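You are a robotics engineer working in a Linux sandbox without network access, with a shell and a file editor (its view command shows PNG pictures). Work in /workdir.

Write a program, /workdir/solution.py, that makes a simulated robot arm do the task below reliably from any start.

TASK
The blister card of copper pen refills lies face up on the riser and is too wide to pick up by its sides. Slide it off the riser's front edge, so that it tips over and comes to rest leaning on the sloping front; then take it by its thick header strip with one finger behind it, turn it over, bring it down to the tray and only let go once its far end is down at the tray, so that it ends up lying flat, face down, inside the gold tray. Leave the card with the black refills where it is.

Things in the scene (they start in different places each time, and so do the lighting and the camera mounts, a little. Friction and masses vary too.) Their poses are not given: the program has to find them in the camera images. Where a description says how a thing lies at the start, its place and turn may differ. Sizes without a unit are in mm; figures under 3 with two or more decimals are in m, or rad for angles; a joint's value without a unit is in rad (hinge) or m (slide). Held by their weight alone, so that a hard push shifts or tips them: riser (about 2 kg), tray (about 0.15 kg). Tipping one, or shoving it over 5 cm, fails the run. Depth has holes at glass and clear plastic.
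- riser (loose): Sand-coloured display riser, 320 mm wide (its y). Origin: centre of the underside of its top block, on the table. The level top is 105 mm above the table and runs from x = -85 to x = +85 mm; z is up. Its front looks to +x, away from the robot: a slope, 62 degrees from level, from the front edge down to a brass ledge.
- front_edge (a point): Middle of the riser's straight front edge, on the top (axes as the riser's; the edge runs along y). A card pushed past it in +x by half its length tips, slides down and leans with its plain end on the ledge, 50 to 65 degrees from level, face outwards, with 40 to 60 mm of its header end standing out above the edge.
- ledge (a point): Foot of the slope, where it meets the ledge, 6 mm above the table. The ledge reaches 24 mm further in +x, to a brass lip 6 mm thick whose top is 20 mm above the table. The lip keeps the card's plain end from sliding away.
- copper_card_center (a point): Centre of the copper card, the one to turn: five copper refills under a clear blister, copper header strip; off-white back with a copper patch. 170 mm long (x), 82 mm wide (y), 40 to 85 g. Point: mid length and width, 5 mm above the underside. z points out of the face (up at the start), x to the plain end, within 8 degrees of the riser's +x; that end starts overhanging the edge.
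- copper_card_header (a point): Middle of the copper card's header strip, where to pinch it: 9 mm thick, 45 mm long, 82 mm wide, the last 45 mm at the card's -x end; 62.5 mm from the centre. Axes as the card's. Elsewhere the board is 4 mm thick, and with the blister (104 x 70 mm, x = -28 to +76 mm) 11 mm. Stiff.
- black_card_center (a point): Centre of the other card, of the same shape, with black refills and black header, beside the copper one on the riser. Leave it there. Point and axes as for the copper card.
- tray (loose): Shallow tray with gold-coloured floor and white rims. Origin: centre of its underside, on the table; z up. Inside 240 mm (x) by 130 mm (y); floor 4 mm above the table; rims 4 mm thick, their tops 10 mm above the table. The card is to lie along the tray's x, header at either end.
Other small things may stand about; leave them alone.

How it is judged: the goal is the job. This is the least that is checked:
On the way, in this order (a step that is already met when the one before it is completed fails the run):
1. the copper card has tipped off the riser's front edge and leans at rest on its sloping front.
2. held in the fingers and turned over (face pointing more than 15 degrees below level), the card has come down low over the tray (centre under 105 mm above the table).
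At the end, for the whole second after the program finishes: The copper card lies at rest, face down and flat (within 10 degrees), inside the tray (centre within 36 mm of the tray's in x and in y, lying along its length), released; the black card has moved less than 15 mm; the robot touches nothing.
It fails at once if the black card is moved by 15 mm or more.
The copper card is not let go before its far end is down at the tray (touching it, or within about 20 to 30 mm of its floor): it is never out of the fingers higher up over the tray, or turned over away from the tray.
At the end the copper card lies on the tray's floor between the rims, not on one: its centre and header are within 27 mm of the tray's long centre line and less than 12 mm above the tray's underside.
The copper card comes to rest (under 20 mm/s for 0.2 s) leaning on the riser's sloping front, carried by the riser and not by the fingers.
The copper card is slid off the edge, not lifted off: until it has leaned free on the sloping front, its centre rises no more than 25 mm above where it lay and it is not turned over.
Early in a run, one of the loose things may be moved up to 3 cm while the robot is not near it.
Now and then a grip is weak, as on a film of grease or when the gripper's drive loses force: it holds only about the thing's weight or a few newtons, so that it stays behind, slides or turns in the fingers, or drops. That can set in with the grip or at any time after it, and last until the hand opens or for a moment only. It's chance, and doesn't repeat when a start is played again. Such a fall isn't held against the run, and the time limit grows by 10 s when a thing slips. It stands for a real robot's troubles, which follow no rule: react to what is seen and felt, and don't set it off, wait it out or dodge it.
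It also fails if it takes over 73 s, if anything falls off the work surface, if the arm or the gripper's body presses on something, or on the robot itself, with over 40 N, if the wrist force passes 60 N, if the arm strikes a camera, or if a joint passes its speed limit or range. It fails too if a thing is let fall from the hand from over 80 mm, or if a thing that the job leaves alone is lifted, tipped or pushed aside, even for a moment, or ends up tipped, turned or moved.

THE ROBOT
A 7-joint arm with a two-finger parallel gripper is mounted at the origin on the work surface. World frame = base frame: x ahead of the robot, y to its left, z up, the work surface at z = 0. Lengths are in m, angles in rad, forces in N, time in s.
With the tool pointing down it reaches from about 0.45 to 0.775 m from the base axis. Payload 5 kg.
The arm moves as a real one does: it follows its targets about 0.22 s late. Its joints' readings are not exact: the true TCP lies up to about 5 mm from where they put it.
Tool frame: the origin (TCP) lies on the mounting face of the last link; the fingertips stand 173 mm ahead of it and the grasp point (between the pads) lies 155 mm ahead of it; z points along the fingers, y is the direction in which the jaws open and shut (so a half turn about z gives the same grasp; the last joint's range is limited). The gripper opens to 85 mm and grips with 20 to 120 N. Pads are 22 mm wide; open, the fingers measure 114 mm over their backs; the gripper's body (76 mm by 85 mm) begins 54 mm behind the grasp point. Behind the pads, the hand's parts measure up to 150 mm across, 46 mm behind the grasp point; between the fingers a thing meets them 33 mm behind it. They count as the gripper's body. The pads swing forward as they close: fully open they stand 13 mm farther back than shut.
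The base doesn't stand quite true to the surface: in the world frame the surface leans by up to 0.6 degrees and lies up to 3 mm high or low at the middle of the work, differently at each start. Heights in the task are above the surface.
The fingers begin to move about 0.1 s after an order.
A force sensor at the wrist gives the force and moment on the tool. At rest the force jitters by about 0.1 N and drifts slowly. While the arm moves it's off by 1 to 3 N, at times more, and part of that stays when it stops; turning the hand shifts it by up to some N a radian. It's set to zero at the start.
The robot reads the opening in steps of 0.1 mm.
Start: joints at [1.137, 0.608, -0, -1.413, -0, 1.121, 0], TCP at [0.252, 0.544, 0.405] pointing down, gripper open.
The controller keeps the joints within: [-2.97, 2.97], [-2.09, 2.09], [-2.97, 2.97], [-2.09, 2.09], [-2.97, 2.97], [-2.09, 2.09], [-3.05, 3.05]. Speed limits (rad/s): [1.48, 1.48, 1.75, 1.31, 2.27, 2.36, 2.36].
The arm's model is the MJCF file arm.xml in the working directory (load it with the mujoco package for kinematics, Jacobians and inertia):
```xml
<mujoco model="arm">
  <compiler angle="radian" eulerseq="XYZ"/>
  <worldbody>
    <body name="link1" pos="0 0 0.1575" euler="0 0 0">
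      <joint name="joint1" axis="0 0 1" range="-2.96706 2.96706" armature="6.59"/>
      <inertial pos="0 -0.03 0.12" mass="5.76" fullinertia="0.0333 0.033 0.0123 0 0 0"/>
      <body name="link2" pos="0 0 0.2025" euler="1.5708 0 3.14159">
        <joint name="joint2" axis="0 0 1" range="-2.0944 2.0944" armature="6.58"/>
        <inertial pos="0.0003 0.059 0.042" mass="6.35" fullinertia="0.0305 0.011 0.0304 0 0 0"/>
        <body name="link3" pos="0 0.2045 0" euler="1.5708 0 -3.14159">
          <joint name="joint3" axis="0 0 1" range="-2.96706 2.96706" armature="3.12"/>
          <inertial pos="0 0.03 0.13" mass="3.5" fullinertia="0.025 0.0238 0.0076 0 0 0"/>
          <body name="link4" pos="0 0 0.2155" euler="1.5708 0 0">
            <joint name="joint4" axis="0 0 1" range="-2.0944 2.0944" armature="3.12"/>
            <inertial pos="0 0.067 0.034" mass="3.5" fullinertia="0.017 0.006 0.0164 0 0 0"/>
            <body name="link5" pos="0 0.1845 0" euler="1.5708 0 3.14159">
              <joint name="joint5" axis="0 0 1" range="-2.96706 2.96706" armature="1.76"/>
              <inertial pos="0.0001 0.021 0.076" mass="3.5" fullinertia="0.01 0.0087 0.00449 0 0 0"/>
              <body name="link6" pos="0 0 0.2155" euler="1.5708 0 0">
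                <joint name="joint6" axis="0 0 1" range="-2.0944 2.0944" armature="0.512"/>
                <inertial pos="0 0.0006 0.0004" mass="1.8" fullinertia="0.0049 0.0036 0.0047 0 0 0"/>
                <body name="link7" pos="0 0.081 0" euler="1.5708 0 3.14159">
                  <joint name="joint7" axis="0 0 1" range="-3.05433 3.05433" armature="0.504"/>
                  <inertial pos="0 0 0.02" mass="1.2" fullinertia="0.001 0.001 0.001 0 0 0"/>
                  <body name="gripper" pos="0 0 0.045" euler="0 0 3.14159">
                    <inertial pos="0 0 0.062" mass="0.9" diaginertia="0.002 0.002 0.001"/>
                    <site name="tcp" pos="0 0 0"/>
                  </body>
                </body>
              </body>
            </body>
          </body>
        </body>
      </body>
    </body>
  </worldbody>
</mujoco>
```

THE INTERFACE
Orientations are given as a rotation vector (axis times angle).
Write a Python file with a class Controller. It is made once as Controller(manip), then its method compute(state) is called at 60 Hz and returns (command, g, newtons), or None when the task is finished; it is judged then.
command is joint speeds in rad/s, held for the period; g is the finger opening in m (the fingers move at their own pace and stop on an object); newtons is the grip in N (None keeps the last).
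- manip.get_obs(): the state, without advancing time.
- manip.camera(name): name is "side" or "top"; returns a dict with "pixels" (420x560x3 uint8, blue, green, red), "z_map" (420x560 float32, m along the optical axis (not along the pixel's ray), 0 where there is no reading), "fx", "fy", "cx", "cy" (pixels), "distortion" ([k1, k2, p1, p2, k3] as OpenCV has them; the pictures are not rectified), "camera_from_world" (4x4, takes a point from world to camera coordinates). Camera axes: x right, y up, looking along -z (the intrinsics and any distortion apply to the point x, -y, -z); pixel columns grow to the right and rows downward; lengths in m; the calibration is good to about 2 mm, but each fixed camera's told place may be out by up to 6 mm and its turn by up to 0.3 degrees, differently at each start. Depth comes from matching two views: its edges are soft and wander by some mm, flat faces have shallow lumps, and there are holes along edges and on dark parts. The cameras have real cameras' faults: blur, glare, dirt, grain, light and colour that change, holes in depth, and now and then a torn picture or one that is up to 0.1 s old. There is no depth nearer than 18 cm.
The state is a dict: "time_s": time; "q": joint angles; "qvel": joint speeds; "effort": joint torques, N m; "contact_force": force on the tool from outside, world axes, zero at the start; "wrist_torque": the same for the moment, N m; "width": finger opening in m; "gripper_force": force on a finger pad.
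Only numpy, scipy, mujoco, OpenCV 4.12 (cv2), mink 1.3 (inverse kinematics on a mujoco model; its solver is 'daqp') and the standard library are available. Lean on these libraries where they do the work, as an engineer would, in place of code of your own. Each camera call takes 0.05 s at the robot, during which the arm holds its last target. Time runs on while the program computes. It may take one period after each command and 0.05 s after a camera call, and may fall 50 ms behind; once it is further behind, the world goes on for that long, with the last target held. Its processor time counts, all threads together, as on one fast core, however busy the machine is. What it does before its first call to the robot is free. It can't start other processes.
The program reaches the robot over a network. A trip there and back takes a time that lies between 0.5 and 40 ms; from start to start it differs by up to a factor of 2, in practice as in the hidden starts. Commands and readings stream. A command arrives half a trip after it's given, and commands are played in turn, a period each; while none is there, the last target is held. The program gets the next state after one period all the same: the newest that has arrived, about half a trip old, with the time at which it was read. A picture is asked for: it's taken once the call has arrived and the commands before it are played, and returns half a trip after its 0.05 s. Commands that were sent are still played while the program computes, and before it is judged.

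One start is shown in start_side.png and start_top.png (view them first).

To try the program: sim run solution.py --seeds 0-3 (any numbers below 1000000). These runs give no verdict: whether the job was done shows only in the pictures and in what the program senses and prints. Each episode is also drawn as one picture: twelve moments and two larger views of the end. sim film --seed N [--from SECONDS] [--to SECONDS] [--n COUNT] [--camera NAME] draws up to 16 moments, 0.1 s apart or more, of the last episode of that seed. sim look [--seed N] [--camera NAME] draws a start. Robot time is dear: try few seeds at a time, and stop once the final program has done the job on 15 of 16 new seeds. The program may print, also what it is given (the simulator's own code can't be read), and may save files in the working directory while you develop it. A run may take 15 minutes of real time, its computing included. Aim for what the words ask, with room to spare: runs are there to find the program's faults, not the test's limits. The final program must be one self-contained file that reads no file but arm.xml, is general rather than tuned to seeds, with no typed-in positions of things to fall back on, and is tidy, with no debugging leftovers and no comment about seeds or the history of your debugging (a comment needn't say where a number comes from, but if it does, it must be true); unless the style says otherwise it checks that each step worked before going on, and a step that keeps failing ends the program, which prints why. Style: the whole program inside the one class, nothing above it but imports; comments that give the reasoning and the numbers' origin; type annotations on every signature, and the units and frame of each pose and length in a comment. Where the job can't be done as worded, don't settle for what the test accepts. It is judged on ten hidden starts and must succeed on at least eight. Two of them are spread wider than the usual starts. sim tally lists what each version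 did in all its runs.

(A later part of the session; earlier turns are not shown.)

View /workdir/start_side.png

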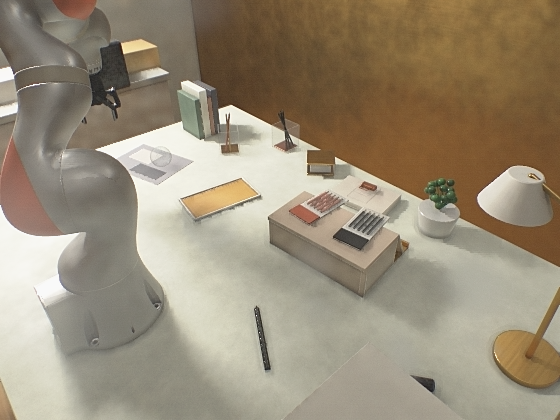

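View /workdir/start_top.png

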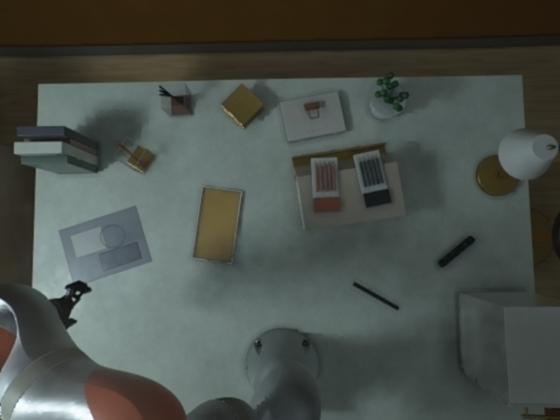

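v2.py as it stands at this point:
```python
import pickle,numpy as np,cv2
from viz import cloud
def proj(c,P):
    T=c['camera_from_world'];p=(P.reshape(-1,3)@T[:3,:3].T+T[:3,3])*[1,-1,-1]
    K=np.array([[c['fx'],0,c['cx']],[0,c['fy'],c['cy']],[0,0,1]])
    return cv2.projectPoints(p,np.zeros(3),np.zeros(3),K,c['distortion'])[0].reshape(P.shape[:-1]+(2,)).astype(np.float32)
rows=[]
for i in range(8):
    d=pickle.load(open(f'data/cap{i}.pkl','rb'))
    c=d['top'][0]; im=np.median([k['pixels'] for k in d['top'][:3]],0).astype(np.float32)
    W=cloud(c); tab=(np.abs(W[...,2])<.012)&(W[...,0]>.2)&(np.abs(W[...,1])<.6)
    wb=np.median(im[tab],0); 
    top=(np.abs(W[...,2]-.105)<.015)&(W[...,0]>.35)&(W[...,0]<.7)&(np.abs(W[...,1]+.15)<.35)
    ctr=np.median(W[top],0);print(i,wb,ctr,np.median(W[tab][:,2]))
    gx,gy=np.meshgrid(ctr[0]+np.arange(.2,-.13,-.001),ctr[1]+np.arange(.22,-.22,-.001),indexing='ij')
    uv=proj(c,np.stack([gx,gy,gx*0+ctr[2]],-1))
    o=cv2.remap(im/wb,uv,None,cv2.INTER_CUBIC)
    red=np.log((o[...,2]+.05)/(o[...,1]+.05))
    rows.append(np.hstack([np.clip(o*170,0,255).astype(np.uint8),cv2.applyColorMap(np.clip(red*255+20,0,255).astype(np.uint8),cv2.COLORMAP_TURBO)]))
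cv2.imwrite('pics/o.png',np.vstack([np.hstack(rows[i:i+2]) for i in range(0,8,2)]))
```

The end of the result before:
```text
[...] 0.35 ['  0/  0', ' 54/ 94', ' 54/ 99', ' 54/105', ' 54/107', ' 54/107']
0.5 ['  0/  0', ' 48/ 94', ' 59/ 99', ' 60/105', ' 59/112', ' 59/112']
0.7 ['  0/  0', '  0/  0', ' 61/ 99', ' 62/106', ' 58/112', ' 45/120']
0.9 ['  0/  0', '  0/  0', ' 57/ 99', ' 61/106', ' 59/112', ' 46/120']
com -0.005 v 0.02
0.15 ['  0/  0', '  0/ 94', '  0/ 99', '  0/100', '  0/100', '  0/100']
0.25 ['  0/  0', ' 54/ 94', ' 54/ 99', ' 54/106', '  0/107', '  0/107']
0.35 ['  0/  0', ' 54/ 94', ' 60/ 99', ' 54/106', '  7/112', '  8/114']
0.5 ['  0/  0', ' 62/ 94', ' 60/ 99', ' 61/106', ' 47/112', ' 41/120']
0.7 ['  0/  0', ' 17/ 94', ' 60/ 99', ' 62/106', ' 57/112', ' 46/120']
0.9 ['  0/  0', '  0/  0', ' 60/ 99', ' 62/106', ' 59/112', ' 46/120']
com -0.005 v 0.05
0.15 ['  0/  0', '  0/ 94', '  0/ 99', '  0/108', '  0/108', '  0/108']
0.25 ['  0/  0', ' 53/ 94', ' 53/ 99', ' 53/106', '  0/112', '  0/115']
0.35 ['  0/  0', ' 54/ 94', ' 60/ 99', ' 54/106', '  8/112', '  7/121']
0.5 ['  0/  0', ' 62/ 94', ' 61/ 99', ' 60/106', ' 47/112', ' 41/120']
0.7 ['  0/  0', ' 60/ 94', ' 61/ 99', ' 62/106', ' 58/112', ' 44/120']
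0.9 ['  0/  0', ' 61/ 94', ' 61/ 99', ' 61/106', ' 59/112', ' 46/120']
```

```bash
cd /workdir; cat > perc.txt <<'E'
    # ------------------------------------------------------------------ vision

    def _shoot(self) -> dict:
        """The top camera's view, as the median of three pictures (outvotes a torn or stale one).

        Layers, per pixel: "xyz" (m, world as the camera is told; NaN in holes), "colour" (BGR,
        table = 1, which cancels the light's colour), "red" and "gold" (log colour ratios,
        which cancel shade).
        """
        shots = [self.manip.camera("top") for _ in range(3)]
        cam = shots[0]

        def median(key: str) -> np.ndarray:
            a, b, c = (s[key] for s in shots)
            return np.maximum(np.minimum(a, b), np.minimum(np.maximum(a, b), c)).astype(np.float32)

        intrinsics = np.array([[cam["fx"], 0, cam["cx"]], [0, cam["fy"], cam["cy"]], [0, 0, 1]])
        distortion = np.asarray(cam["distortion"], float)
        from_world = np.diag([1.0, -1.0, -1.0, 1.0]) @ cam["camera_from_world"]  # OpenCV's axes
        depth, colour = median("z_map"), median("pixels")
        if self.rays is None:
            pixels = np.indices(depth.shape, float)[::-1].reshape(2, -1).T.copy()
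            flat = cv2.undistortPoints(pixels[:, None], intrinsics, distortion).reshape(*depth.shape, 2)
            self.rays = np.dstack([flat, np.ones(depth.shape)])
        depth[depth <= 0] = np.nan
        xyz = ((self.rays * depth[..., None] - from_world[:3, 3]) @ from_world[:3, :3]).astype(np.float32)
        table = np.abs(xyz[..., 2]) < 0.015
        colour /= np.maximum(np.median(colour[table][::7], axis=0), 1.0)
        blue, green, red = np.moveaxis(np.log(colour + 0.05), 2, 0)
        return {"intrinsics": intrinsics, "distortion": distortion, "from_world": from_world, "xyz": xyz,
                "colour": colour, "red": red - green, "gold": (red + green) / 2 - blue}

    def _rectify(self, view: dict, layer: np.ndarray, pose: np.ndarray, shape: tuple, step: float) -> np.ndarray:
        """Sample a layer on the xy plane of pose (camera's world), centred on it.

        Rows run along the pose's x, columns along its y, step m apart.
        """
        rows, cols = shape[:2]
        to_plane = np.array([[0, step, -step * (rows - 1) / 2], [step, 0, -step * (cols - 1) / 2],
                             [0, 0, 0], [0, 0, 1]])
        to_camera = (view["from_world"] @ pose @ to_plane)[:3]
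        maps = cv2.initUndistortRectifyMap(view["intrinsics"], view["distortion"], np.linalg.inv(to_camera),
                                           np.eye(3), (cols, rows), cv2.CV_32FC1)
        return cv2.remap(np.ascontiguousarray(layer, np.float32), *maps, cv2.INTER_LINEAR)

    def _match(self, view: dict, layer: np.ndarray, template: np.ndarray, pose: np.ndarray, shift: float,
               turn: float, step: float = 0.001) -> tuple[np.ndarray, float]:
        """Slide (up to shift m) and turn (up to turn degrees) a template in the xy plane of pose.

        Returns the best pose (camera's world) and its normalised correlation.
        """
        pad = round(shift / step)
        shape = (template.shape[0] + 2 * pad, template.shape[1] + 2 * pad)

        def attempt(yaw: float) -> tuple[float, float, np.ndarray]:
            turned = pose @ self._pose(yaw=yaw)
            scores = cv2.matchTemplate(self._rectify(view, layer, turned, shape, step), template,
                                       cv2.TM_CCOEFF_NORMED)
            _, score, _, (col, row) = cv2.minMaxLoc(scores)
            return score, yaw, turned @ self._pose((row - pad) * step, (col - pad) * step)

        coarse = max(map(attempt, np.arange(-turn, turn + 0.1, 3.0)), key=lambda r: r[0])
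        score, _, best = max(map(attempt, coarse[1] + np.arange(-1.5, 1.6, 0.5)), key=lambda r: r[0])
        return best, score

    @staticmethod
    def _box(length: float, width: float, border: float, step: float = 0.001) -> np.ndarray:
        """Template of a bright rectangle (m, along x and y) in a dark border (m)."""
        return np.pad(np.ones((round(length / step), round(width / step)), np.float32), round(border / step))

    def _blobs(self, view: dict, mask: np.ndarray, area: float) -> list[np.ndarray]:
        """Poses (camera's world; x along the long side, away from the robot) of the mask's
        patches whose outline has roughly the given area (m^2)."""
        mask = cv2.morphologyEx(mask.astype(np.uint8), cv2.MORPH_CLOSE, np.ones((3, 3)))
        count, labels, stats, _ = cv2.connectedComponentsWithStats(
            cv2.morphologyEx(mask, cv2.MORPH_OPEN, np.ones((3, 3))))
        poses = []
        for label in 1 + np.flatnonzero(stats[1:, cv2.CC_STAT_AREA] > 100):
            points = view["xyz"][labels == label]
            points = points[np.isfinite(points[:, 2])]
            if len(points) < 50:
                continue
            (x, y), (a, b), yaw = cv2.minAreaRect(points[:, :2].copy())
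            if 0.4 * area < a * b < 2.0 * area:
                yaw = (yaw + (90 if a < b else 0) + 90) % 180 - 90
                poses.append(self._pose(x, y, float(np.median(points[:, 2])), yaw))
        return poses

    def _height(self, view: dict, pose: np.ndarray, length: float, width: float) -> float:
        """Median z (m, camera's world) seen in a rectangle (m) round pose; NaN if it's all holes."""
        z = self._rectify(view, view["xyz"][..., 2], pose, (round(length / 0.003), round(width / 0.003)), 0.003)
        z = z[np.isfinite(z)]
        return float(np.median(z)) if z.size else np.nan

    def _find_riser(self, view: dict) -> np.ndarray | None:
        """Pose (camera's world) of the middle of the riser's front edge."""
        z = view["xyz"][..., 2]
        # The cards and the slope blur the front, so the outline is fitted to the rear 130 mm of
        # the top: a 20 mm border and 110 mm of top, whose middle lies 125 mm behind the edge.
        template = self._box(0.170, 0.320, 0.020, 0.002)[:65]
        top = np.where(np.isnan(z), 0.5, np.clip(z / self.RISER_HEIGHT, 0, 1))
        fits = []
        for blob in self._blobs(view, np.abs(z - self.RISER_HEIGHT) < 0.025, 0.170 * 0.320):
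            guess = blob @ self._pose(yaw=90 if blob[:2, 1] @ blob[:2, 3] > 0 else -90) @ self._pose(-0.06)
            fits.append(self._match(view, top, template, guess, 0.04, 9, 0.002))
        pose, score = max(fits, key=lambda f: f[1], default=(None, 0.0))
        if score < 0.7:
            return None
        pose[2, 3] = self._height(view, pose @ self._pose(-0.025), 0.024, 0.28)  # behind the cards
        pose, _ = self._match(view, top, self._box(0.170, 0.320, 0.020)[:130], pose, 0.004, 0)
        return pose @ self._pose(0.130)

    def _find_tray(self, view: dict) -> np.ndarray | None:
        """Pose (camera's world) of the middle of the tray's floor, x pointing away from the robot."""
        gold = (view["gold"] > 0.25) & (np.abs(view["xyz"][..., 2]) < 0.025)
        template = self._box(*self.TRAY_SIZE, 0.020, 0.002)
        fits = [self._match(view, view["gold"], template, blob, 0.04, 9, 0.002)
                for blob in self._blobs(view, gold, np.prod(self.TRAY_SIZE))]
        pose, score = max(fits, key=lambda f: f[1], default=(None, 0.0))
        return pose if score > 0.7 else None
E
cat > tp.py <<'E'
import pickle,numpy as np,cv2,time,glob
from scipy.spatial.transform import Rotation
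exec('''class C:
    RISER_HEIGHT=.105;TRAY_SIZE=(.24,.13);rays=None
    @staticmethod
    def _pose(x=0,y=0,z=0,yaw=0,pitch=0):
        T=np.eye(4);T[:3,:3]=Rotation.from_euler('ZY',[yaw,pitch],degrees=True).as_matrix();T[:3,3]=x,y,z;return T
'''+open('perc.txt').read())
class M:
    def __init__(s,d):s.d=d;s.i=0
    def camera(s,n):s.i+=1;return s.d[n][s.i%4]
f=lambda T:np.round([*T[:3,3]*1e3,np.degrees(np.arctan2(T[1,0],T[0,0]))],1)
ims=[]
for i in range(8):
    c=C();c.manip=M(pickle.load(open(f'data/cap{i}.pkl','rb')))
    t=time.time();v=c._shoot();t1=time.time();e=c._find_riser(v);tr=c._find_tray(v)
    T=c._box(.17,.32,.015)[:70]
    e2,s=c._match(v,v['gold']+v['red'],T,e@c._pose(-.15),.01,0)
    h,sh=c._match(v,v['red'],c._box(.045,.082,.01),e@c._pose(-.08,0,.009),.12,9)
    print(i,f(e),f(tr),'col',f(np.linalg.inv(e)@e2@c._pose(.15)),round(s,2),'hdr',f(np.linalg.inv(e)@h),round(sh,2),round(t1-t,2),round(time.time()-t1,2))
    o=np.clip(c._rectify(v,v['colour'],e@c._pose(-.05),(600,760),.0005)*170,0,255).astype(np.uint8)
    for y in(60,400):
        for x in range(60,700,40):cv2.line(o,(x,y),(x+8,y),(0,255,0),1)
    for x in(60,700):
        for y in range(60,400,40):cv2.line(o,(x,y),(x,y+8),(0,255,0),1)
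    ims.append(o[::-1,::-1])
cv2.imwrite('pics/o.png',cv2.resize(np.vstack([np.hstack(ims[i:i+3]) for i in(0,3,5)]),None,fx=.85,fy=.85))
E
python tp.py
```

View /workdir/pics/o.png

```text
0 [ 614.6 -145.3  105.6    1.4] [516.6 314.2   5.2  -8.2] col [-10.    0.4   0.    1. ] 0.73 hdr [-99.8 -72.7   9.   -4.5] 0.89 0.06 0.18
1 [ 578.9 -207.6   99.6    7.4] [631.8 250.7  -1.2 -14.6] col [-10.   -3.4   0.   -1. ] 0.77 hdr [-105.  -78.    9.    0.] 0.89 0.05 0.2
2 [ 565.7 -180.8  109.    -8.6] [388.2 338.2  12.4  14.8] col [-10.   -2.7   0.   -1.5] 0.81 hdr [-104.1  -70.9    9.     4. ] 0.89 0.03 0.19
3 [ 615.7 -114.7  107.5   -7.3] [595.8 219.1  10.   18.7] col [-10.   -3.7   0.   -1.5] 0.7 hdr [-110.4  -64.     9.    -6.5] 0.89 0.03 0.15
4 [ 596.4 -244.7  102.1   -8.1] [614.4 204.7  -1.5  18.3] col [-6.  1.  0.  0.] 0.87 hdr [-95.3 -67.    9.   -4.5] 0.89 0.03 0.17
5 [ 538.  -256.6   98.    -3.7] [ 6.769e+02  2.464e+02  5.000e-01 -4.500e+00] col [-10.   -0.8   0.    0.5] 0.51 hdr [-116.9   73.7    9.    -6.5] 0.89 0.04 0.19
6 [ 529.4 -118.4  109.3   -1.7] [679.9 179.3   5.5 -17.9] col [-5.  0.  0.  0.] 0.91 hdr [-92.4  75.9   9.   -3.5] 0.9 0.03 0.22
7 [ 512.4 -194.1  102.    -4.5] [521.8 318.1   5.7  20. ] col [-10.  -1.   0.   0.] 0.85 hdr [-98.5 -79.1   9.    5.5] 0.89 0.03 0.17
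```

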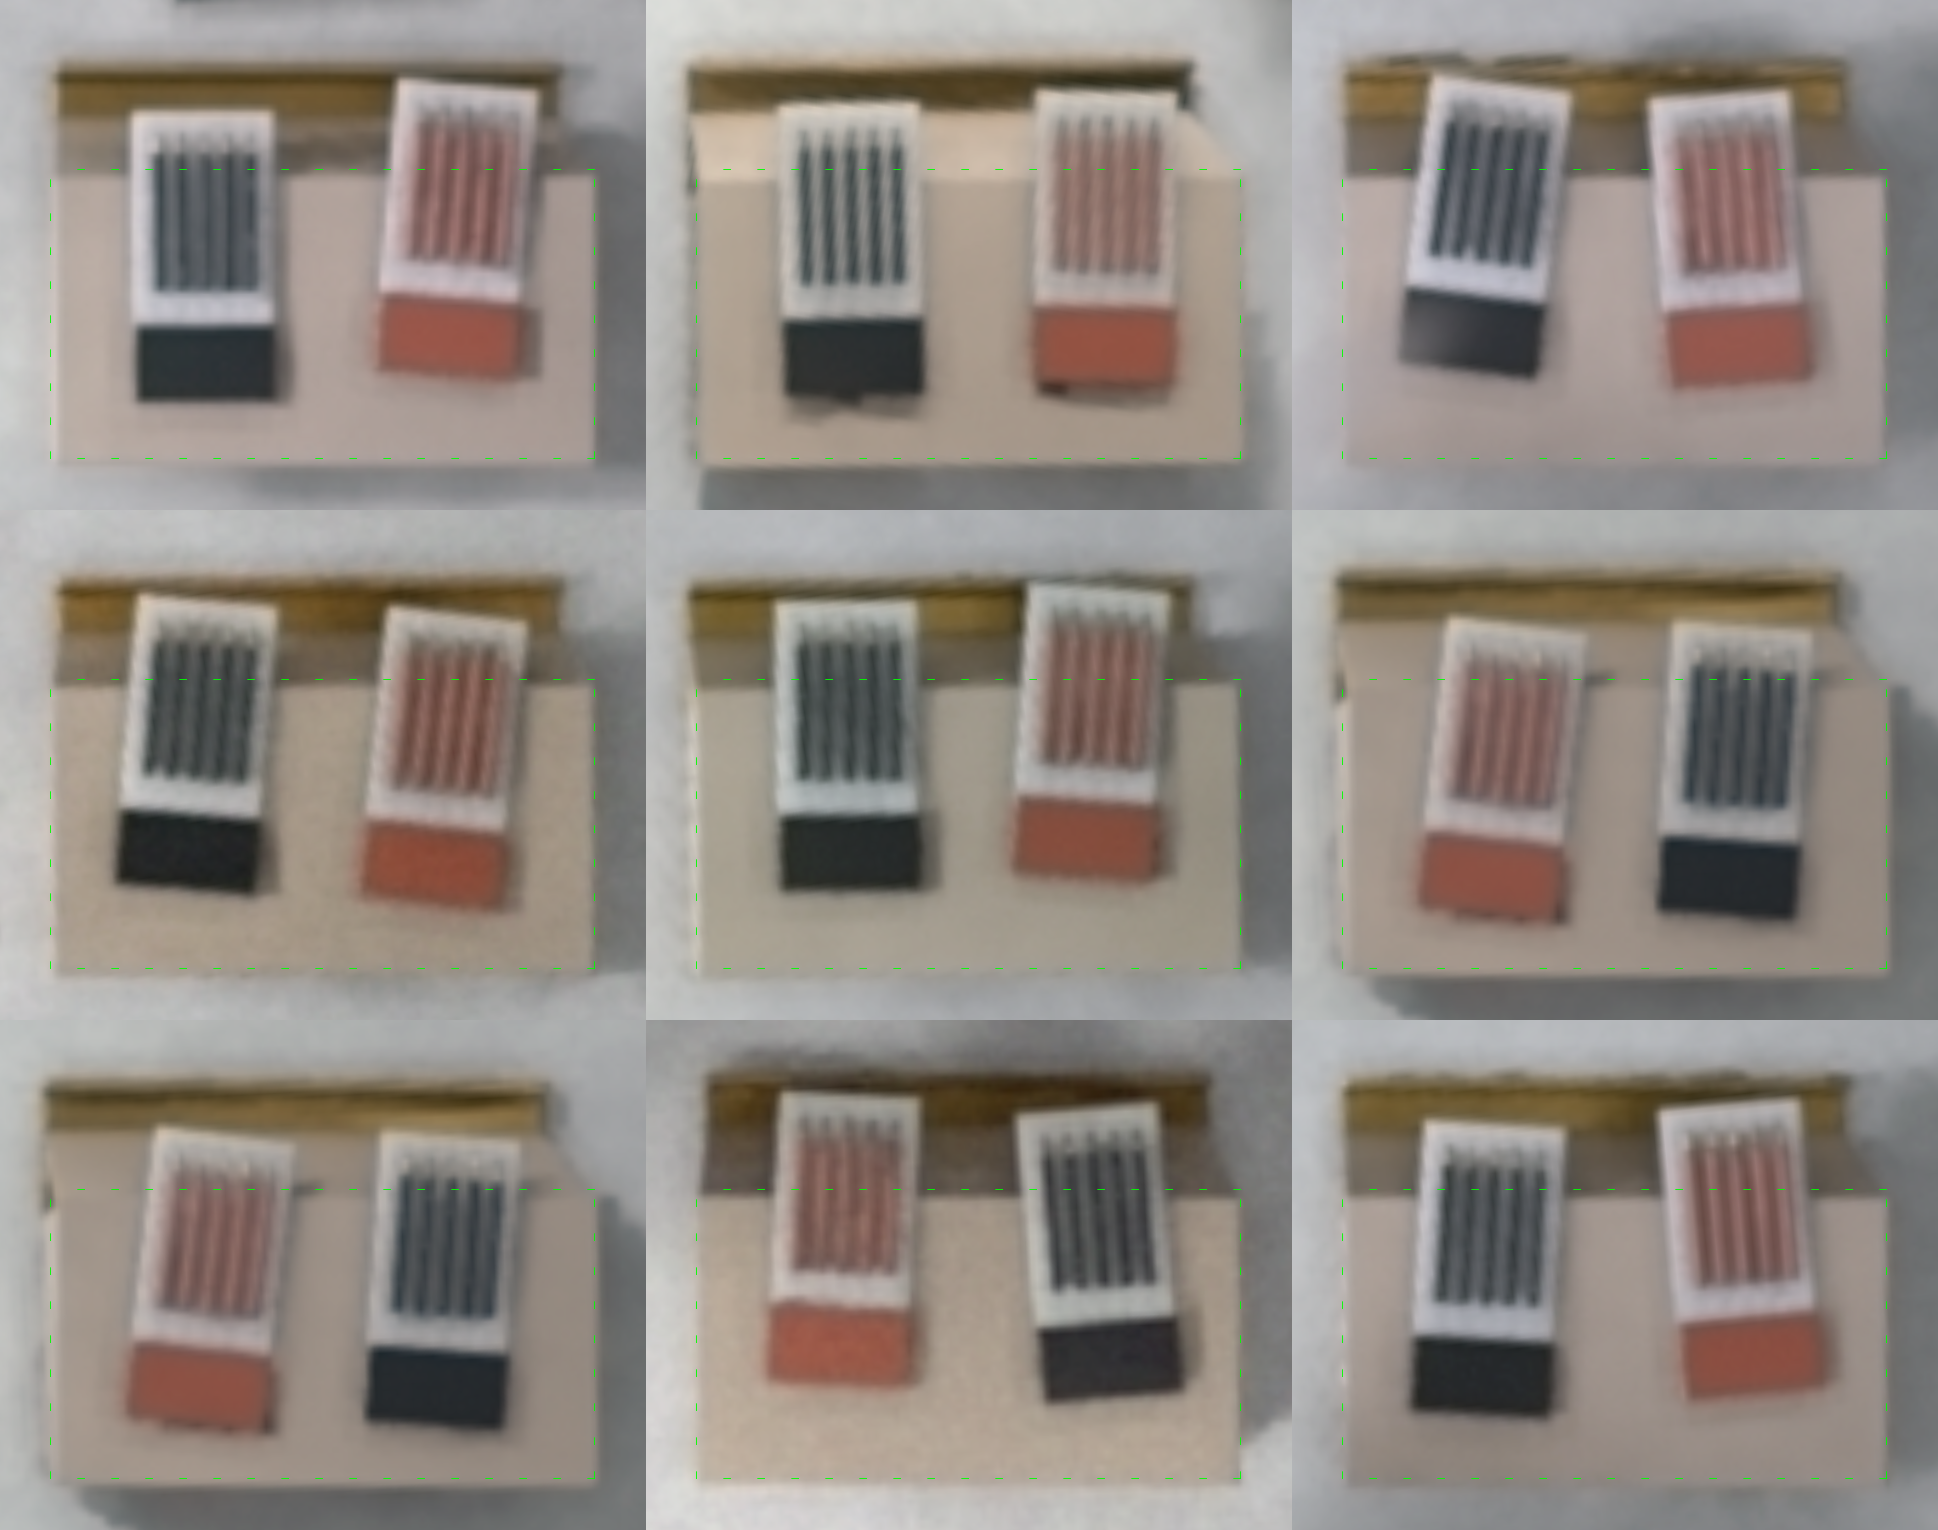

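```bash
cd /workdir; sed -i 's/self._pose(0.130)/self._pose(0.125)/' perc.txt
cat > head.txt <<'E'
from collections import deque
from collections.abc import Callable, Generator
from typing import Any

import cv2
import mink
import mujoco
import numpy as np
from scipy.ndimage import convolve1d
from scipy.spatial.transform import Rotation


class Controller:
    """Tips the copper card off the riser, takes it by its header and lays it face down in the tray.

    The job is a generator that yields one joint-speed command per period.

    Poses are 4x4 matrices in m; angles are in degrees unless they are joint values (rad).
    Frames:
      camera's world  the world as the top camera's calibration has it (some mm off);
      robot's world   the world as the joint readings have it; self.bias leads there;
      edge            origin in the middle of the riser's front edge, axes as the riser's;
      tray            origin in the middle of its floor, x along it, z up;
      card            origin at its centre, x to the plain end, z out of the face;
      hand            origin between the shut fingertips, x along the fingers, z across the jaws,
                      so that a held card has the hand's axes.
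    """

    Script = Generator[np.ndarray, None, Any]

    class Failure(Exception):
        """A step has failed for good; the message says why."""

    class Dropped(Exception):
        """The fingers have lost the card."""

    # From the task's description (m, s, rad/s).
    PERIOD = 1 / 60
    SPEED_LIMITS = np.array([1.48, 1.48, 1.75, 1.31, 2.27, 2.36, 2.36])
    FINGERTIP = 0.173
    PAD_WIDTH = 0.022
    RISER_HEIGHT = 0.105
    LEDGE_DEPTH = 0.099  # top of the riser to the ledge
    CARD_LENGTH = 0.170
    CARD_WIDTH = 0.082
    HEADER_LENGTH = 0.045
    HEADER_THICKNESS = 0.009
    TRAY_SIZE = (0.240, 0.130)

    # From arm.xml (m): the wrist centre lies 126 mm behind the TCP, and the elbow's range keeps it
    # 0.412 to 0.82 m from the shoulder; the span used leaves room for the paths between key poses.
    SHOULDER = np.array([0.0, 0.0, 0.36])
    WRIST = 0.126 + FINGERTIP
    WRIST_SPAN = (0.432, 0.795)

    # Overhang (m) at which the push stops. In a rigid-body model of card and riser, 93 to 105 mm
    # lands the card on the ledge; the pads' friction holds the header down while they move, so
    # a longer push is possible, and then the card jumps the lip.
    TIP_OVERHANG = 0.097
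    OVERLAP = 0.033  # m of header between the pads, which are about 36 mm long
    GRIP = 60.0  # N

    def __init__(self, manip: Any) -> None:
        cv2.setNumThreads(1)
        self.manip = manip
        model = mujoco.MjModel.from_xml_path("arm.xml")
        self.arm = mink.Configuration(model)
        self.reach_task = mink.FrameTask("tcp", "site", position_cost=1.0, orientation_cost=0.5)
        # Only the two roll joints have a preference: it settles the elbow, and keeps the wrist from
        # spinning where it passes its straight position.
        self.posture_task = mink.PostureTask(model, cost=np.array([0, 0, 2e-3, 0, 3e-3, 0, 0]))
        self.posture_task.set_target(np.zeros(7))
        self.limits = [mink.ConfigurationLimit(model, min_distance_from_limits=0.025)]
        self.tcp_in_hand = np.array([[0, 0, 1, -self.FINGERTIP], [1, 0, 0, 0], [0, 1, 0, 0], [0, 0, 0, 1.0]])

        self.state = manip.get_obs()
        self.target = np.array(self.state["q"], float)  # rad: the sum of all commands so far
        self.opening = 0.040  # m
        self.force = 20.0  # N
        self.holding = False
        self.forces = deque(maxlen=12)  # N, world axes: the latest wrist readings
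        self.bias = np.zeros(3)  # m: robot's world minus camera's world, learnt by touch
        self.rays = None
        self.script = self._job()

    def compute(self, state: dict) -> tuple[np.ndarray, float, float] | None:
        self.state = state
        self.forces.append(np.array(state["contact_force"]))
        try:
            return next(self.script), self.opening, self.force
        except StopIteration:
            return None
        except self.Failure as failure:
            print(f"Stopped at {state['time_s']:.1f} s: {failure}")
            return None

E
cat > job.txt <<'E'
    # ------------------------------------------------------------------ the job

    def _job(self) -> Script:
        """Look, do whatever the card's state calls for, and look again."""
        edge = self._find_riser(self._shoot())
        if edge is None:
            edge = self._find_riser(self._shoot())
        if edge is None:
            raise self.Failure("can't find the riser")
        yield from self._swing(self._lookout(edge))
        for _ in range(8):
            view = self._shoot()
            seen = self._find_riser(view)
            edge = edge if seen is None else seen
            if (header := self._find_leaning(view, edge)) is not None:
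                try:
                    if (yield from self._take(edge, header)):
                        yield from self._lay_down(edge, view)
                        return
                except self.Dropped:
                    print("The card slipped out of the fingers.")
                    self.holding, self.opening = False, 0.065
                    yield from self._wait(0.4)
                    yield from self._rise(0.25)
                    yield from self._swing(self._lookout(edge))
            elif (card := self._find_lying(view, edge)) is not None:
                yield from self._tip(view, edge, card)
        raise self.Failure("the copper card can't be found, tipped or held")

    def _lookout(self, edge: np.ndarray) -> np.ndarray:
        """Hand pose (robot's world) close behind and above the riser, out of the camera's way."""
        return self._upright(edge, -0.21, 0.0, 0.17, 90, roll=self.SIDEWAYS)

    SIDEWAYS = 90

    def _tip(self, view: dict, edge: np.ndarray, card: np.ndarray) -> Script:
        """Push the card (pose in the camera's world) off the edge; ends at the lookout.

        The fingers stand apart across the header's end, which squares the card as it slides.
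        """
        front = self._pose(0.044)  # card frame: middle of the part that the hand never hides
        template = self._rectify(view, view["colour"], card @ front, (76, 76), 0.001)

        def track(guess: np.ndarray, shift: float) -> tuple[np.ndarray, float]:
            """The card's pose (edge frame) near a guess (edge frame), and the match's score."""
            now = self._shoot()
            pose, score = self._match(now, now["colour"], template, edge @ guess @ front, shift, 6)
            return np.linalg.inv(edge) @ pose @ np.linalg.inv(front), score

        def pads(x: float, z: float) -> np.ndarray:
            """Hand pose (robot's world) with the pads' front lower corners at x, z (m, edge frame)."""
            hand = self._upright(edge, x - self.PAD_WIDTH / 2, y, z, 90)
            corner = hand @ self._pose(-self._setback(self.opening), 0, self.PAD_WIDTH / 2)
            hand[:3, 3] += (self._to_robot(edge) @ [x, y, z, 1])[:3] - corner[:3, 3]
            return hand @ self._pose(roll=self.SIDEWAYS)

        def rear(pose: np.ndarray) -> float:
            """x (m, edge frame) at which the first pad, 26 mm off centre, meets the card."""
            return pose[0, 3] - pose[0, 0] * self.CARD_LENGTH / 2 - 0.026 * abs(pose[1, 0])

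        start = np.linalg.inv(edge) @ card
        y = (start @ self._pose(-0.05))[1, 3]
        self.opening, self.force = 0.040, 40.0

        # The header is only 9 mm thick, less than the calibration may be out: feel for its top.
        x = rear(start) + 0.032
        yield from self._move([pads(x, 0.06), pads(x, 0.028)], [0.2, 0.1])
        now, score = track(start, 0.04)
        self._log("track0", now, score, start)
        if score > 0.6 and np.linalg.norm(now[:2, 3] - start[:2, 3]) > 0.006:
            print("The card has been moved; looking again.")
            yield from self._move([self._lookout(edge)], [0.2])
            return
        touch = yield from self._move([pads(x, -0.012)], [0.012], stop_at=4.0)
        if touch is None:
            raise self.Failure("felt nothing where the header should be")
        self.bias[2] += touch[2, 3] - pads(x, self.HEADER_THICKNESS)[2, 3]
        self._log("bias", self.bias)

        # Down behind the card, 3 mm clear of the riser.
        low, behind = 0.003, rear(start) - 0.018
        yield from self._move([pads(x, 0.022), pads(behind, 0.022)], [0.06, 0.1])
        if (yield from self._move([pads(behind, low)], [0.03], stop_at=6.0)) is not None:
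            raise self.Failure("met something behind the card")

        # Stop short of the tipping point and see how far the card really is: it now lies against the
        # pads, which ties the camera's x to the arm's.
        x = 0.072 - self.CARD_LENGTH
        for _ in range(3):
            yield from self._push(pads(x, low))
            now, score = track(self._pose(x + self.CARD_LENGTH / 2, y, start[2, 3],
                                          self._yaw(start) / 2), 0.02)
            self._log("track1", now, score)
            if score < 0.6 or now[0, 3] > start[0, 3] + 0.004:
                break
            x += 0.008
        if score >= 0.6:
            self.bias += edge[:3, 0] * (x - rear(now))
            self._log("bias", self.bias)

        for overhang in self.TIP_OVERHANG + np.array([0.0, 0.004, 0.008]):
            x = overhang - self.CARD_LENGTH
            yield from self._push(pads(x, low))
            yield from self._wait(0.6)
            flat = self._pose(overhang - self.CARD_LENGTH / 2, now[1, 3], start[2, 3])
            z = self._height(self._shoot(), edge @ flat @ self._pose(0.05), 0.06, 0.08) - edge[2, 3]
            self._log("front z", z)
            if not z > -0.015:
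                break
        yield from self._move([pads(x - 0.025, 0.02), pads(x - 0.04, 0.08), self._lookout(edge)], [0.08, 0.2, 0.25])

    def _push(self, hand: np.ndarray) -> Script:
        """Slide the card until the hand is at a pose (robot's world). The card takes under 1 N."""
        if (yield from self._move([hand], [0.025], stop_at=10.0)) is not None:
            raise self.Failure("the card won't slide")

    def _take(self, edge: np.ndarray, header: np.ndarray) -> Script:
        """Grip the leaning card by its header (pose in the edge frame) and lift it; True if it's held.

        The wedge behind the header is tight, and a hand in line with the card is often out of
        reach. So the open hand comes down steeply astride the header, and the rear finger stands
        the card up on its foot, clear of the riser, before the fingers shut.
        """
        y = header[1, 3]
        # Edge frame: whether the foot lies at the slope (62 degrees) or at the lip (54), the
        # header ends 23 mm behind the edge and 41 to 53 mm above it.
        astride = self._upright(edge, -0.012, y, 0.021, 75)
        above = self._upright(edge, -0.026, y, 0.080, 75)
        # The foot may stand 53 to 69 mm ahead of the edge; the middle leaves room both ways.
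        foot = self._to_robot(edge) @ self._pose(0.064, y, -self.LEDGE_DEPTH + 0.001)
        grips = (foot @ self._pose(pitch=pitch) @ self._pose(self.OVERLAP - self.CARD_LENGTH) for pitch in range(75, 87))
        grip = next((hand for hand in grips if self._in_reach(hand)), None)
        if grip is None:
            raise self.Failure("the leaning card is out of reach")

        self.opening, self.force = 0.065, 20.0
        yield from self._move([above], [0.25])
        if (yield from self._move([astride], [0.05], stop_at=7.0)) is not None:
            print("A finger met something on the way down.")
            yield from self._move([above, self._lookout(edge)], [0.1, 0.25])
            return False
        yield from self._move([grip], [0.035], stop_at=12.0, opening=0.022)
        for self.opening in np.linspace(self.opening, 0.0, 40):
            yield np.zeros(7)
        yield from self._wait(0.3)
        self.force = self.GRIP
        yield from self._wait(0.3)
        self._log("grip", self.state["width"], self.state["gripper_force"])
        self.holding = True
        # The foot ends 45 mm above the riser's top, so that it clears the black card even if it has slid.
        up = self._pose(z=0.025) @ self._hand()
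        yield from self._move([up, self._upright(edge, 0.06, y, 0.045 + self.CARD_LENGTH - self.OVERLAP, 90)], [0.05, 0.15])
        return True

    def _lay_down(self, edge: np.ndarray, view: dict) -> Script:
        """Carry the card to the tray, turn it over, set its far end down and let it sink flat."""
        tray = self._find_tray(self._shoot())
        if tray is None:
            tray = self._find_tray(view)
        if tray is None:
            raise self.Failure("can't find the tray")
        self._log("tray", tray, self._find_tray(view))
        foot, slant, approach = self._choose_way(tray)
        self._log("way", foot, slant)
        yield from self._move(approach, [0.25, 0.25, 0.15])
        self._dump("hover", foot, slant)
        touch = yield from self._move([self._held(foot, slant, -0.006)], [0.02], stop_at=3.0)
        self._log("touch", None if touch is None else touch[2, 3] - self._held(foot, slant, 0)[2, 3])
        self.holding = False
        yield from self._move([self._sunk(foot, slant)], [0.06], opening=0.055, stop_at=12.0)
        self._dump("sunk", foot, slant)
        hand = self._hand()
        yield from self._move([hand @ self._pose(-0.05)], [0.05])
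        yield from self._rise(0.25)
        yield from self._swing(self._lookout(edge))
        self._dump("end", tray)

    def _choose_way(self, tray: np.ndarray) -> tuple[np.ndarray, float, list[np.ndarray]]:
        """The flattest way of laying the card down that the arm can follow.

        At a near tray the hand swings through the vertical and points back at the robot; at a
        far one it rolls half a turn and points away. Returns the frame of the card's foot (robot's
        world, on the tray's floor, x from header to foot), the card's slant and the hand poses
        (robot's world) that lead to 40 mm above there.
        """
        here = self._hand()
        for slant in range(35, 66, 5):
            for yaw in (180, 0):
                # 25 mm from the rim: the header, which the finger may drag, keeps 45 mm.
                foot = self._to_robot(tray) @ self._pose(yaw=yaw) @ self._pose(0.095)
                hover, down, sunk = self._held(foot, slant, 0.04), self._held(foot, slant, -0.006), self._sunk(foot, slant)
                over = foot @ self._pose(-0.095, pitch=90, roll=180)
                over[2, 3] = here[2, 3]
                midway = self._pose(*(here[:3, 3] + over[:3, 3]) / 2, pitch=90, roll=0 if yaw else self.SIDEWAYS)
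                path = [midway, over, hover, down, sunk, sunk @ self._pose(-0.05)]
                if all(map(self._in_reach, path)) and self._plan(path) is not None:
                    return foot, slant, path[:3]
        raise self.Failure("the tray is out of reach")

    def _held(self, foot: np.ndarray, slant: float, height: float) -> np.ndarray:
        """Hand pose that holds the card face down at a slant, its end height m above foot (robot's world)."""
        return foot @ self._pose(z=height + 0.002, pitch=slant, roll=180) @ self._pose(self.OVERLAP - self.CARD_LENGTH)

    def _sunk(self, foot: np.ndarray, slant: float) -> np.ndarray:
        """Hand pose (robot's world) at which the header's end, lying on the lower pad, is 45 mm above the floor."""
        height = 0.045
        end = foot @ self._pose(-np.sqrt(self.CARD_LENGTH**2 - height**2), 0, height, pitch=slant + 5, roll=180)
        return end @ self._pose(0.025, 0, -0.055 / 2)

E
cat > motion.txt <<'E'
    # ------------------------------------------------------------------ geometry

    @staticmethod
    def _pose(x: float = 0.0, y: float = 0.0, z: float = 0.0, yaw: float = 0.0, pitch: float = 0.0,
              roll: float = 0.0) -> np.ndarray:
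        """Pose at x, y, z (m) in its parent's frame; a pitch of 90 degrees points its x down."""
        pose = np.eye(4)
        pose[:3, :3] = Rotation.from_euler("ZYX", [yaw, pitch, roll], degrees=True).as_matrix()
        pose[:3, 3] = x, y, z
        return pose

    @staticmethod
    def _yaw(pose: np.ndarray) -> float:
        """Heading (degrees) of a pose's x in its parent's frame."""
        return float(np.degrees(np.arctan2(pose[1, 0], pose[0, 0])))

    @staticmethod
    def _setback(opening: float) -> float:
        """How far (m) the fingertips stand back at an opening (m): an arc, 13 mm at the full 85 mm."""
        return 0.013 * (opening / 0.085) ** 2

    def _to_robot(self, pose: np.ndarray) -> np.ndarray:
        """A pose in the camera's world, carried over to the robot's."""
        return self._pose(*self.bias) @ pose

    def _in_reach(self, hand: np.ndarray) -> bool:
        """Whether the elbow's range allows a hand pose (robot's world)."""
        span = np.linalg.norm(hand[:3, 3] - self.WRIST * hand[:3, 0] - self.SHOULDER)
        return bool(self.WRIST_SPAN[0] <= span <= self.WRIST_SPAN[1])

    def _upright(self, edge: np.ndarray, x: float, y: float, z: float, pitch: int, roll: float = 0.0) -> np.ndarray:
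        """Hand pose (robot's world) at x, y, z (m, edge frame), pitched on from pitch as far as reach demands."""
        for steeper in range(pitch, 126):
            hand = self._to_robot(edge) @ self._pose(x, y, z, pitch=steeper, roll=roll)
            if self._in_reach(hand):
                return hand
        raise self.Failure("the riser is out of reach")

    def _hand(self, q: np.ndarray | None = None) -> np.ndarray:
        """Hand pose (robot's world) at joint angles q (rad), by default at the commanded ones."""
        self.arm.update(self.target if q is None else q)
        return self.arm.get_transform_frame_to_world("tcp", "site").as_matrix() @ np.linalg.inv(self.tcp_in_hand)

    # ------------------------------------------------------------------ motion

    def _solve(self, hand: np.ndarray, q: np.ndarray, rounds: int = 12) -> np.ndarray | None:
        """Joint angles (rad) near q for a hand pose (robot's world), or None."""
        self.arm.update(q)
        self.reach_task.set_target(mink.SE3.from_matrix(hand @ self.tcp_in_hand))
        for _ in range(rounds):
            step = mink.solve_ik(self.arm, [self.reach_task, self.posture_task], 1.0, "daqp", 1e-4, limits=self.limits)
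            self.arm.integrate_inplace(step * min(1.0, 0.2 / max(np.abs(step).max(), 1e-9)), 1.0)
            if np.linalg.norm(self.reach_task.compute_error(self.arm)) < 3e-4:
                return self.arm.q.copy()
        return None

    def _plan(self, hands: list[np.ndarray]) -> list[tuple[np.ndarray, int, float]] | None:
        """Straight legs through hand poses (robot's world), or None if the arm can't follow them.

        Each step is (joint angles in rad, its leg, its length in m). A turn counts as the arc at
        0.15 m, about where the held card ends.
        """
        q, last, steps = self.target, self._hand(), []
        for leg, hand in enumerate(hands):
            turn = Rotation.from_matrix(hand[:3, :3] @ last[:3, :3].T).as_rotvec()
            length = max(np.linalg.norm(hand[:3, 3] - last[:3, 3]), 0.15 * np.linalg.norm(turn))
            count = int(length / 0.01) + 1
            for share in np.arange(1, count + 1) / count:
                pose = last + share * (hand - last)
                pose[:3, :3] = Rotation.from_rotvec(share * turn).as_matrix() @ last[:3, :3]
                if (q := self._solve(pose, q)) is None:
                    return None
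                steps.append((q, leg, length / count))
            last = hand
        return steps

    def _move(self, hands: list[np.ndarray], speeds: list[float], stop_at: float | None = None,
              opening: float | None = None) -> Script:
        """Move through hand poses (robot's world), each leg at its speed (m/s); see _follow."""
        steps = self._plan(hands)
        if steps is None:
            raise self.Failure("the arm can't follow the path")
        return (yield from self._follow([(q, length / speeds[leg]) for q, leg, length in steps], stop_at, opening))

    def _rise(self, height: float) -> Script:
        """Take the fingertips up to a height (m, robot's world), turning the fingers straight down."""
        hand = self._hand()
        upright = self._pose(hand[0, 3], hand[1, 3], max(height, hand[2, 3]))
        upright[:3, :3] = Rotation.align_vectors([0, 0, -1], hand[:3, 0])[0].as_matrix() @ hand[:3, :3]
        yield from self._move([upright], [0.25])

    def _swing(self, hand: np.ndarray) -> Script:
        """Go to a hand pose (robot's world) in joint space, which arcs round the base."""
        heading = np.arctan2(hand[1, 3], hand[0, 3])
        q = self._solve(hand, np.array([heading, 0.3, 0.0, -1.6, 0.0, 1.2, 0.0]), rounds=60)
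        if q is None:
            raise self.Failure("the arm can't reach its lookout")
        yield from self._follow([(q, 0.3)])

    def _follow(self, steps: list[tuple[np.ndarray, float]], stop_at: float | None = None,
                opening: float | None = None) -> Script:
        """Play steps of (joint angles in rad, least time in s), and wait for the arm to catch up.

        The fingers go to opening (m) along the way. If the wrist force changes by stop_at N, the arm
        stops there and the hand's pose (robot's world) is returned.
        """
        knots = np.array([self.target] + [q for q, _ in steps])
        spans = np.maximum([span for _, span in steps], (np.abs(np.diff(knots, axis=0)) / (0.6 * self.SPEED_LIMITS)).max(1))
        times = np.concatenate([[0.0], np.cumsum(spans + 1e-6)])
        window = np.hanning(29)[1:-1]  # 0.45 s: rounds the start, the corners and the stop
        ticks = np.arange(-13, times[-1] / self.PERIOD + 15) * self.PERIOD
        path = np.column_stack([np.interp(ticks, times, joint) for joint in knots.T])
        path = convolve1d(path, window / window.sum(), axis=0, mode="nearest")
        openings = np.linspace(self.opening, self.opening if opening is None else opening, len(path))
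        rest = np.mean(self.forces, axis=0)
        for tick in range(len(path) + 24):  # the arm follows 0.22 s late; 0.4 s lets it settle
            if stop_at and np.linalg.norm(np.mean(list(self.forces)[-3:], axis=0) - rest) > stop_at:
                touch = np.array(self.state["q"])
                # The target has run ahead of the arm: take it back, or the arm goes on pressing.
                for q in np.linspace(self.target, touch, 5)[1:]:
                    yield from self._command(q)
                yield from self._wait(0.3)
                return self._hand(touch)
            index = min(tick, len(path) - 1)
            self.opening = float(openings[index])
            yield from self._command(path[index])
        return None

    def _command(self, q: np.ndarray) -> Script:
        """One period's command towards joint angles q (rad)."""
        speed = np.clip((q - self.target) / self.PERIOD, -0.7 * self.SPEED_LIMITS, 0.7 * self.SPEED_LIMITS)
        self.target = self.target + speed * self.PERIOD
        yield speed
        if self.holding and self.state["width"] < 0.003:
            raise self.Dropped

    def _wait(self, seconds: float) -> Script:
        for _ in range(round(seconds / self.PERIOD)):
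            yield from self._command(self.target)

E
cat > perc2.txt <<'E'

    def _find_lying(self, view: dict, edge: np.ndarray) -> np.ndarray | None:
        """Pose (camera's world) of the copper card if it lies face up on the riser's top."""
        template = self._box(self.HEADER_LENGTH, self.CARD_WIDTH, 0.010)
        header, score = self._match(view, view["red"], template, edge @ self._pose(-0.08, 0, self.HEADER_THICKNESS), 0.125, 12)
        height = self._height(view, header, 0.03, 0.06) - edge[2, 3]
        self._log("lying", np.linalg.inv(edge) @ header, score, height)
        return header @ self._pose(0.0625) if score > 0.75 and not abs(height - 0.008) > 0.012 else None

    def _find_leaning(self, view: dict, edge: np.ndarray) -> np.ndarray | None:
        """Pose (edge frame) of the face of the copper card's header if the card leans on the slope."""
        template = self._box(0.052, self.CARD_WIDTH, 0.012)
        plane = edge @ self._pose(pitch=57) @ self._pose(-0.03, 0, self.HEADER_THICKNESS)
        fits = [self._match(view, view["red"], template, plane @ self._pose(y=y), 0.025, 6) for y in np.arange(-0.12, 0.13, 0.04)]
        header, score = max(fits, key=lambda f: f[1])
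        height = self._height(view, header, 0.03, 0.06) - edge[2, 3]
        header = np.linalg.inv(edge) @ header
        self._log("leaning", header, score, height)
        return header if score > 0.7 and height > 0.014 else None
E
cat > devtail.txt <<'E'

import pickle,os
_Base=Controller
class Controller(_Base):
    def __init__(s,m):
        s.tr=[];s.shots=[];s.ev=[]
        class W:
            def get_obs(w): return m.get_obs()
            def camera(w,n):
                c=m.camera(n); s.shots.append((s.state['time_s'],n,c)); return c
        s.tag=os.urandom(3).hex(); print('tag',s.tag)
        super().__init__(W())
    def _log(s,n,*a):
        def f(x):
            if isinstance(x,np.ndarray) and x.shape==(4,4): return str(np.round([*x[:3,3]*1e3,s._yaw(x)],1).tolist())
            if x is None or isinstance(x,str): return str(x)
            return str(np.round(x,4).tolist())
        print(f"{s.state['time_s']:.1f}",n,*map(f,a))
    def _dump(s,n,*a):
        s.ev.append((s.state['time_s'],n,a,s._hand(),s.bias.copy(),[s.manip.camera('top') for _ in range(3)],[s.manip.camera('side') for _ in range(3)]))
    def compute(s,st):
        try: r=super().compute(st)
        except Exception:
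            import traceback;traceback.print_exc();r=None
        s.tr.append(np.r_[st['time_s'],st['q'],s.target,st['contact_force'],st['wrist_torque'],st['width'],st['gripper_force'],s.opening])
        if r is None: pickle.dump(dict(tr=np.array(s.tr),shots=s.shots,ev=s.ev),open(f'/workdir/data/run_{s.tag}.pkl','wb'))
        return r
E
cat > mk.sh <<'E'
cat head.txt job.txt motion.txt perc.txt perc2.txt > base.py; cat base.py devtail.txt > dev.py
E
sh mk.sh
cat > kin.py <<'E'
import numpy as np,time,sys
from base import Controller as C
class M:
    def get_obs(s): return dict(q=[1.137,.608,0,-1.413,0,1.121,0])
np.set_printoptions(precision=2,suppress=True,linewidth=150)
c=C(M());print(c._hand())
edge=c._pose(.56,-.18,.105)
q=c._solve(c._lookout(edge),np.array([-.4,.3,0,-1.6,0,1.2,0]),60);print(q)
c.target=q; c.target=c._plan([c._upright(edge,-.026,0,.08,75),c._upright(edge,.06,0,.182,90)])[-1][0];print(c.target)
q0=c.target
for x in(.35,.42,.5,.56,.62,.68,.73):
  for y in(.15,.25,.38):
    o=[]
    for yaw in(-25,0,25):
        c.target=q0;t=time.time()
        try:
            f,s,a=c._choose_way(c._pose(x,y,.004,yaw));dt=time.time()-t
            p=c._plan(a+[c._sunk(f,s)]);Q=np.array([k[0] for k in p])
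            o.append(f"{'T' if f[0,0]<0 else 'A'}{s} {dt:.1f}s dq{np.abs(np.diff(Q,axis=0)).max():.2f} {Q[-1][[2,4,5,6]]}")
        except C.Failure as e:o.append('FAIL')
    print(x,y,' | '.join(o))
E
python kin.py
```

```text
[[-0.    0.42  0.91  0.25]
 [-0.    0.91 -0.42  0.54]
 [-1.   -0.   -0.    0.23]
 [ 0.    0.    0.    1.  ]]
[-0.49  0.12  0.02 -1.99 -0.    1.04 -0.47]
[-0.33  0.67  0.08 -1.17 -0.05  1.31 -1.82]
0.35 0.15 T35 0.0s dq0.06 [ 0.19  0.24  1.39 -1.17] | T35 0.0s dq0.06 [ 0.12  0.1   1.54 -1.35] | T35 0.0s dq0.06 [ 0.05 -0.05  1.6  -1.56]
0.35 0.25 T35 0.0s dq0.06 [ 0.27  0.29  1.35 -1.03] | T35 0.0s dq0.06 [ 0.18  0.16  1.58 -1.21] | T35 0.0s dq0.06 [ 0.11  0.01  1.7  -1.43]
0.35 0.38 T35 0.0s dq0.06 [ 0.37  0.32  1.33 -0.84] | T35 0.0s dq0.06 [ 0.27  0.21  1.67 -1.02] | T40 0.0s dq0.07 [ 0.14  0.08  1.78 -1.28]
0.42 0.15 T35 0.0s dq0.06 [ 0.21  0.22  1.54 -1.13] | T35 0.0s dq0.06 [ 0.11  0.09  1.71 -1.35] | T35 0.0s dq0.06 [ 0.02 -0.06  1.76 -1.61]
0.42 0.25 T35 0.0s dq0.06 [ 0.28  0.26  1.5  -0.99] | T35 0.0s dq0.06 [ 0.18  0.14  1.76 -1.2 ] | T35 0.0s dq0.08 [ 0.08 -0.01  1.89 -1.48]
0.42 0.38 T35 0.0s dq0.06 [ 0.37  0.29  1.5  -0.8 ] | T45 0.0s dq0.05 [ 0.22  0.15  1.64 -1.03] | T50 0.0s dq0.06 [ 0.1   0.04  1.7  -1.34]
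0.5 0.15 T35 0.0s dq0.06 [ 0.23  0.19  1.75 -1.07] | T45 0.0s dq0.06 [ 0.09  0.06  1.7  -1.36] | T45 0.0s dq0.06 [-0.01 -0.06  1.72 -1.66]
0.5 0.25 T35 0.0s dq0.06 [ 0.29  0.23  1.73 -0.93] | T50 0.0s dq0.05 [ 0.13  0.08  1.62 -1.23] | T50 0.0s dq0.06 [ 0.04 -0.03  1.71 -1.54]
0.5 0.38 A35 0.0s dq0.15 [-1.06  0.31  0.59  3.03] | A35 0.0s dq0.11 [-0.93 -0.05 -0.02  3.02] | A60 0.0s dq0.08 [-0.19 -0.04  0.06  1.94]
0.56 0.15 T45 0.0s dq0.06 [ 0.2   0.15  1.71 -1.05] | T55 0.0s dq0.05 [ 0.07  0.04  1.61 -1.37] | T55 0.0s dq0.05 [-0.01 -0.05  1.62 -1.69]
0.56 0.25 A35 0.0s dq0.14 [-0.97  0.12  0.25  3.03] | A55 0.0s dq0.09 [-0.46 -0.11 -0.    2.38] | T60 0.0s dq0.04 [ 0.02 -0.03  1.6  -1.57]
0.56 0.38 A35 0.0s dq0.14 [-1.03  0.23  0.57  3.03] | A35 0.0s dq0.10 [-0.91 -0.1  -0.04  2.97] | A50 0.0s dq0.10 [-0.24 -0.01 -0.14  1.89]
0.62 0.15 A35 0.0s dq0.10 [-0.93 -0.05  0.02  3.03] | A55 0.0s dq0.10 [-0.28 -0.02 -0.05  1.99] | A55 0.0s dq0.10 [ 0.25  0.1  -0.06  1.13]
0.62 0.25 A35 0.0s dq0.11 [-0.94  0.04  0.26  3.03] | A45 0.0s dq0.10 [-0.61 -0.05 -0.15  2.41] | A50 0.0s dq0.11 [ 0.1   0.03 -0.18  1.43]
0.62 0.38 A35 0.0s dq0.12 [-0.99  0.16  0.58  3.03] | A35 0.0s dq0.11 [-0.87 -0.08 -0.03  2.86] | A35 0.0s dq0.12 [-0.27  0.07 -0.49  1.82]
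0.68 0.15 A35 0.0s dq0.10 [-0.9  -0.1   0.07  3.  ] | A40 0.0s dq0.11 [-0.44  0.07 -0.35  2.04] | A40 0.0s dq0.11 [ 0.49  0.   -0.35  1.  ]
0.68 0.25 A35 0.0s dq0.11 [-0.9  -0.04  0.29  3.03] | A35 0.0s dq0.12 [-0.73  0.06 -0.28  2.43] | A35 0.0s dq0.12 [ 0.23 -0.03 -0.51  1.35]
0.68 0.38 FAIL | FAIL | FAIL
0.73 0.15 A35 0.0s dq0.12 [-0.87 -0.13  0.12  2.98] | A35 0.0s dq0.14 [-0.47  0.09 -0.4   2.04] | A35 0.0s dq0.14 [ 0.56 -0.05 -0.37  0.96]
0.73 0.25 FAIL | FAIL | FAIL
0.73 0.38 FAIL | FAIL | FAIL
```

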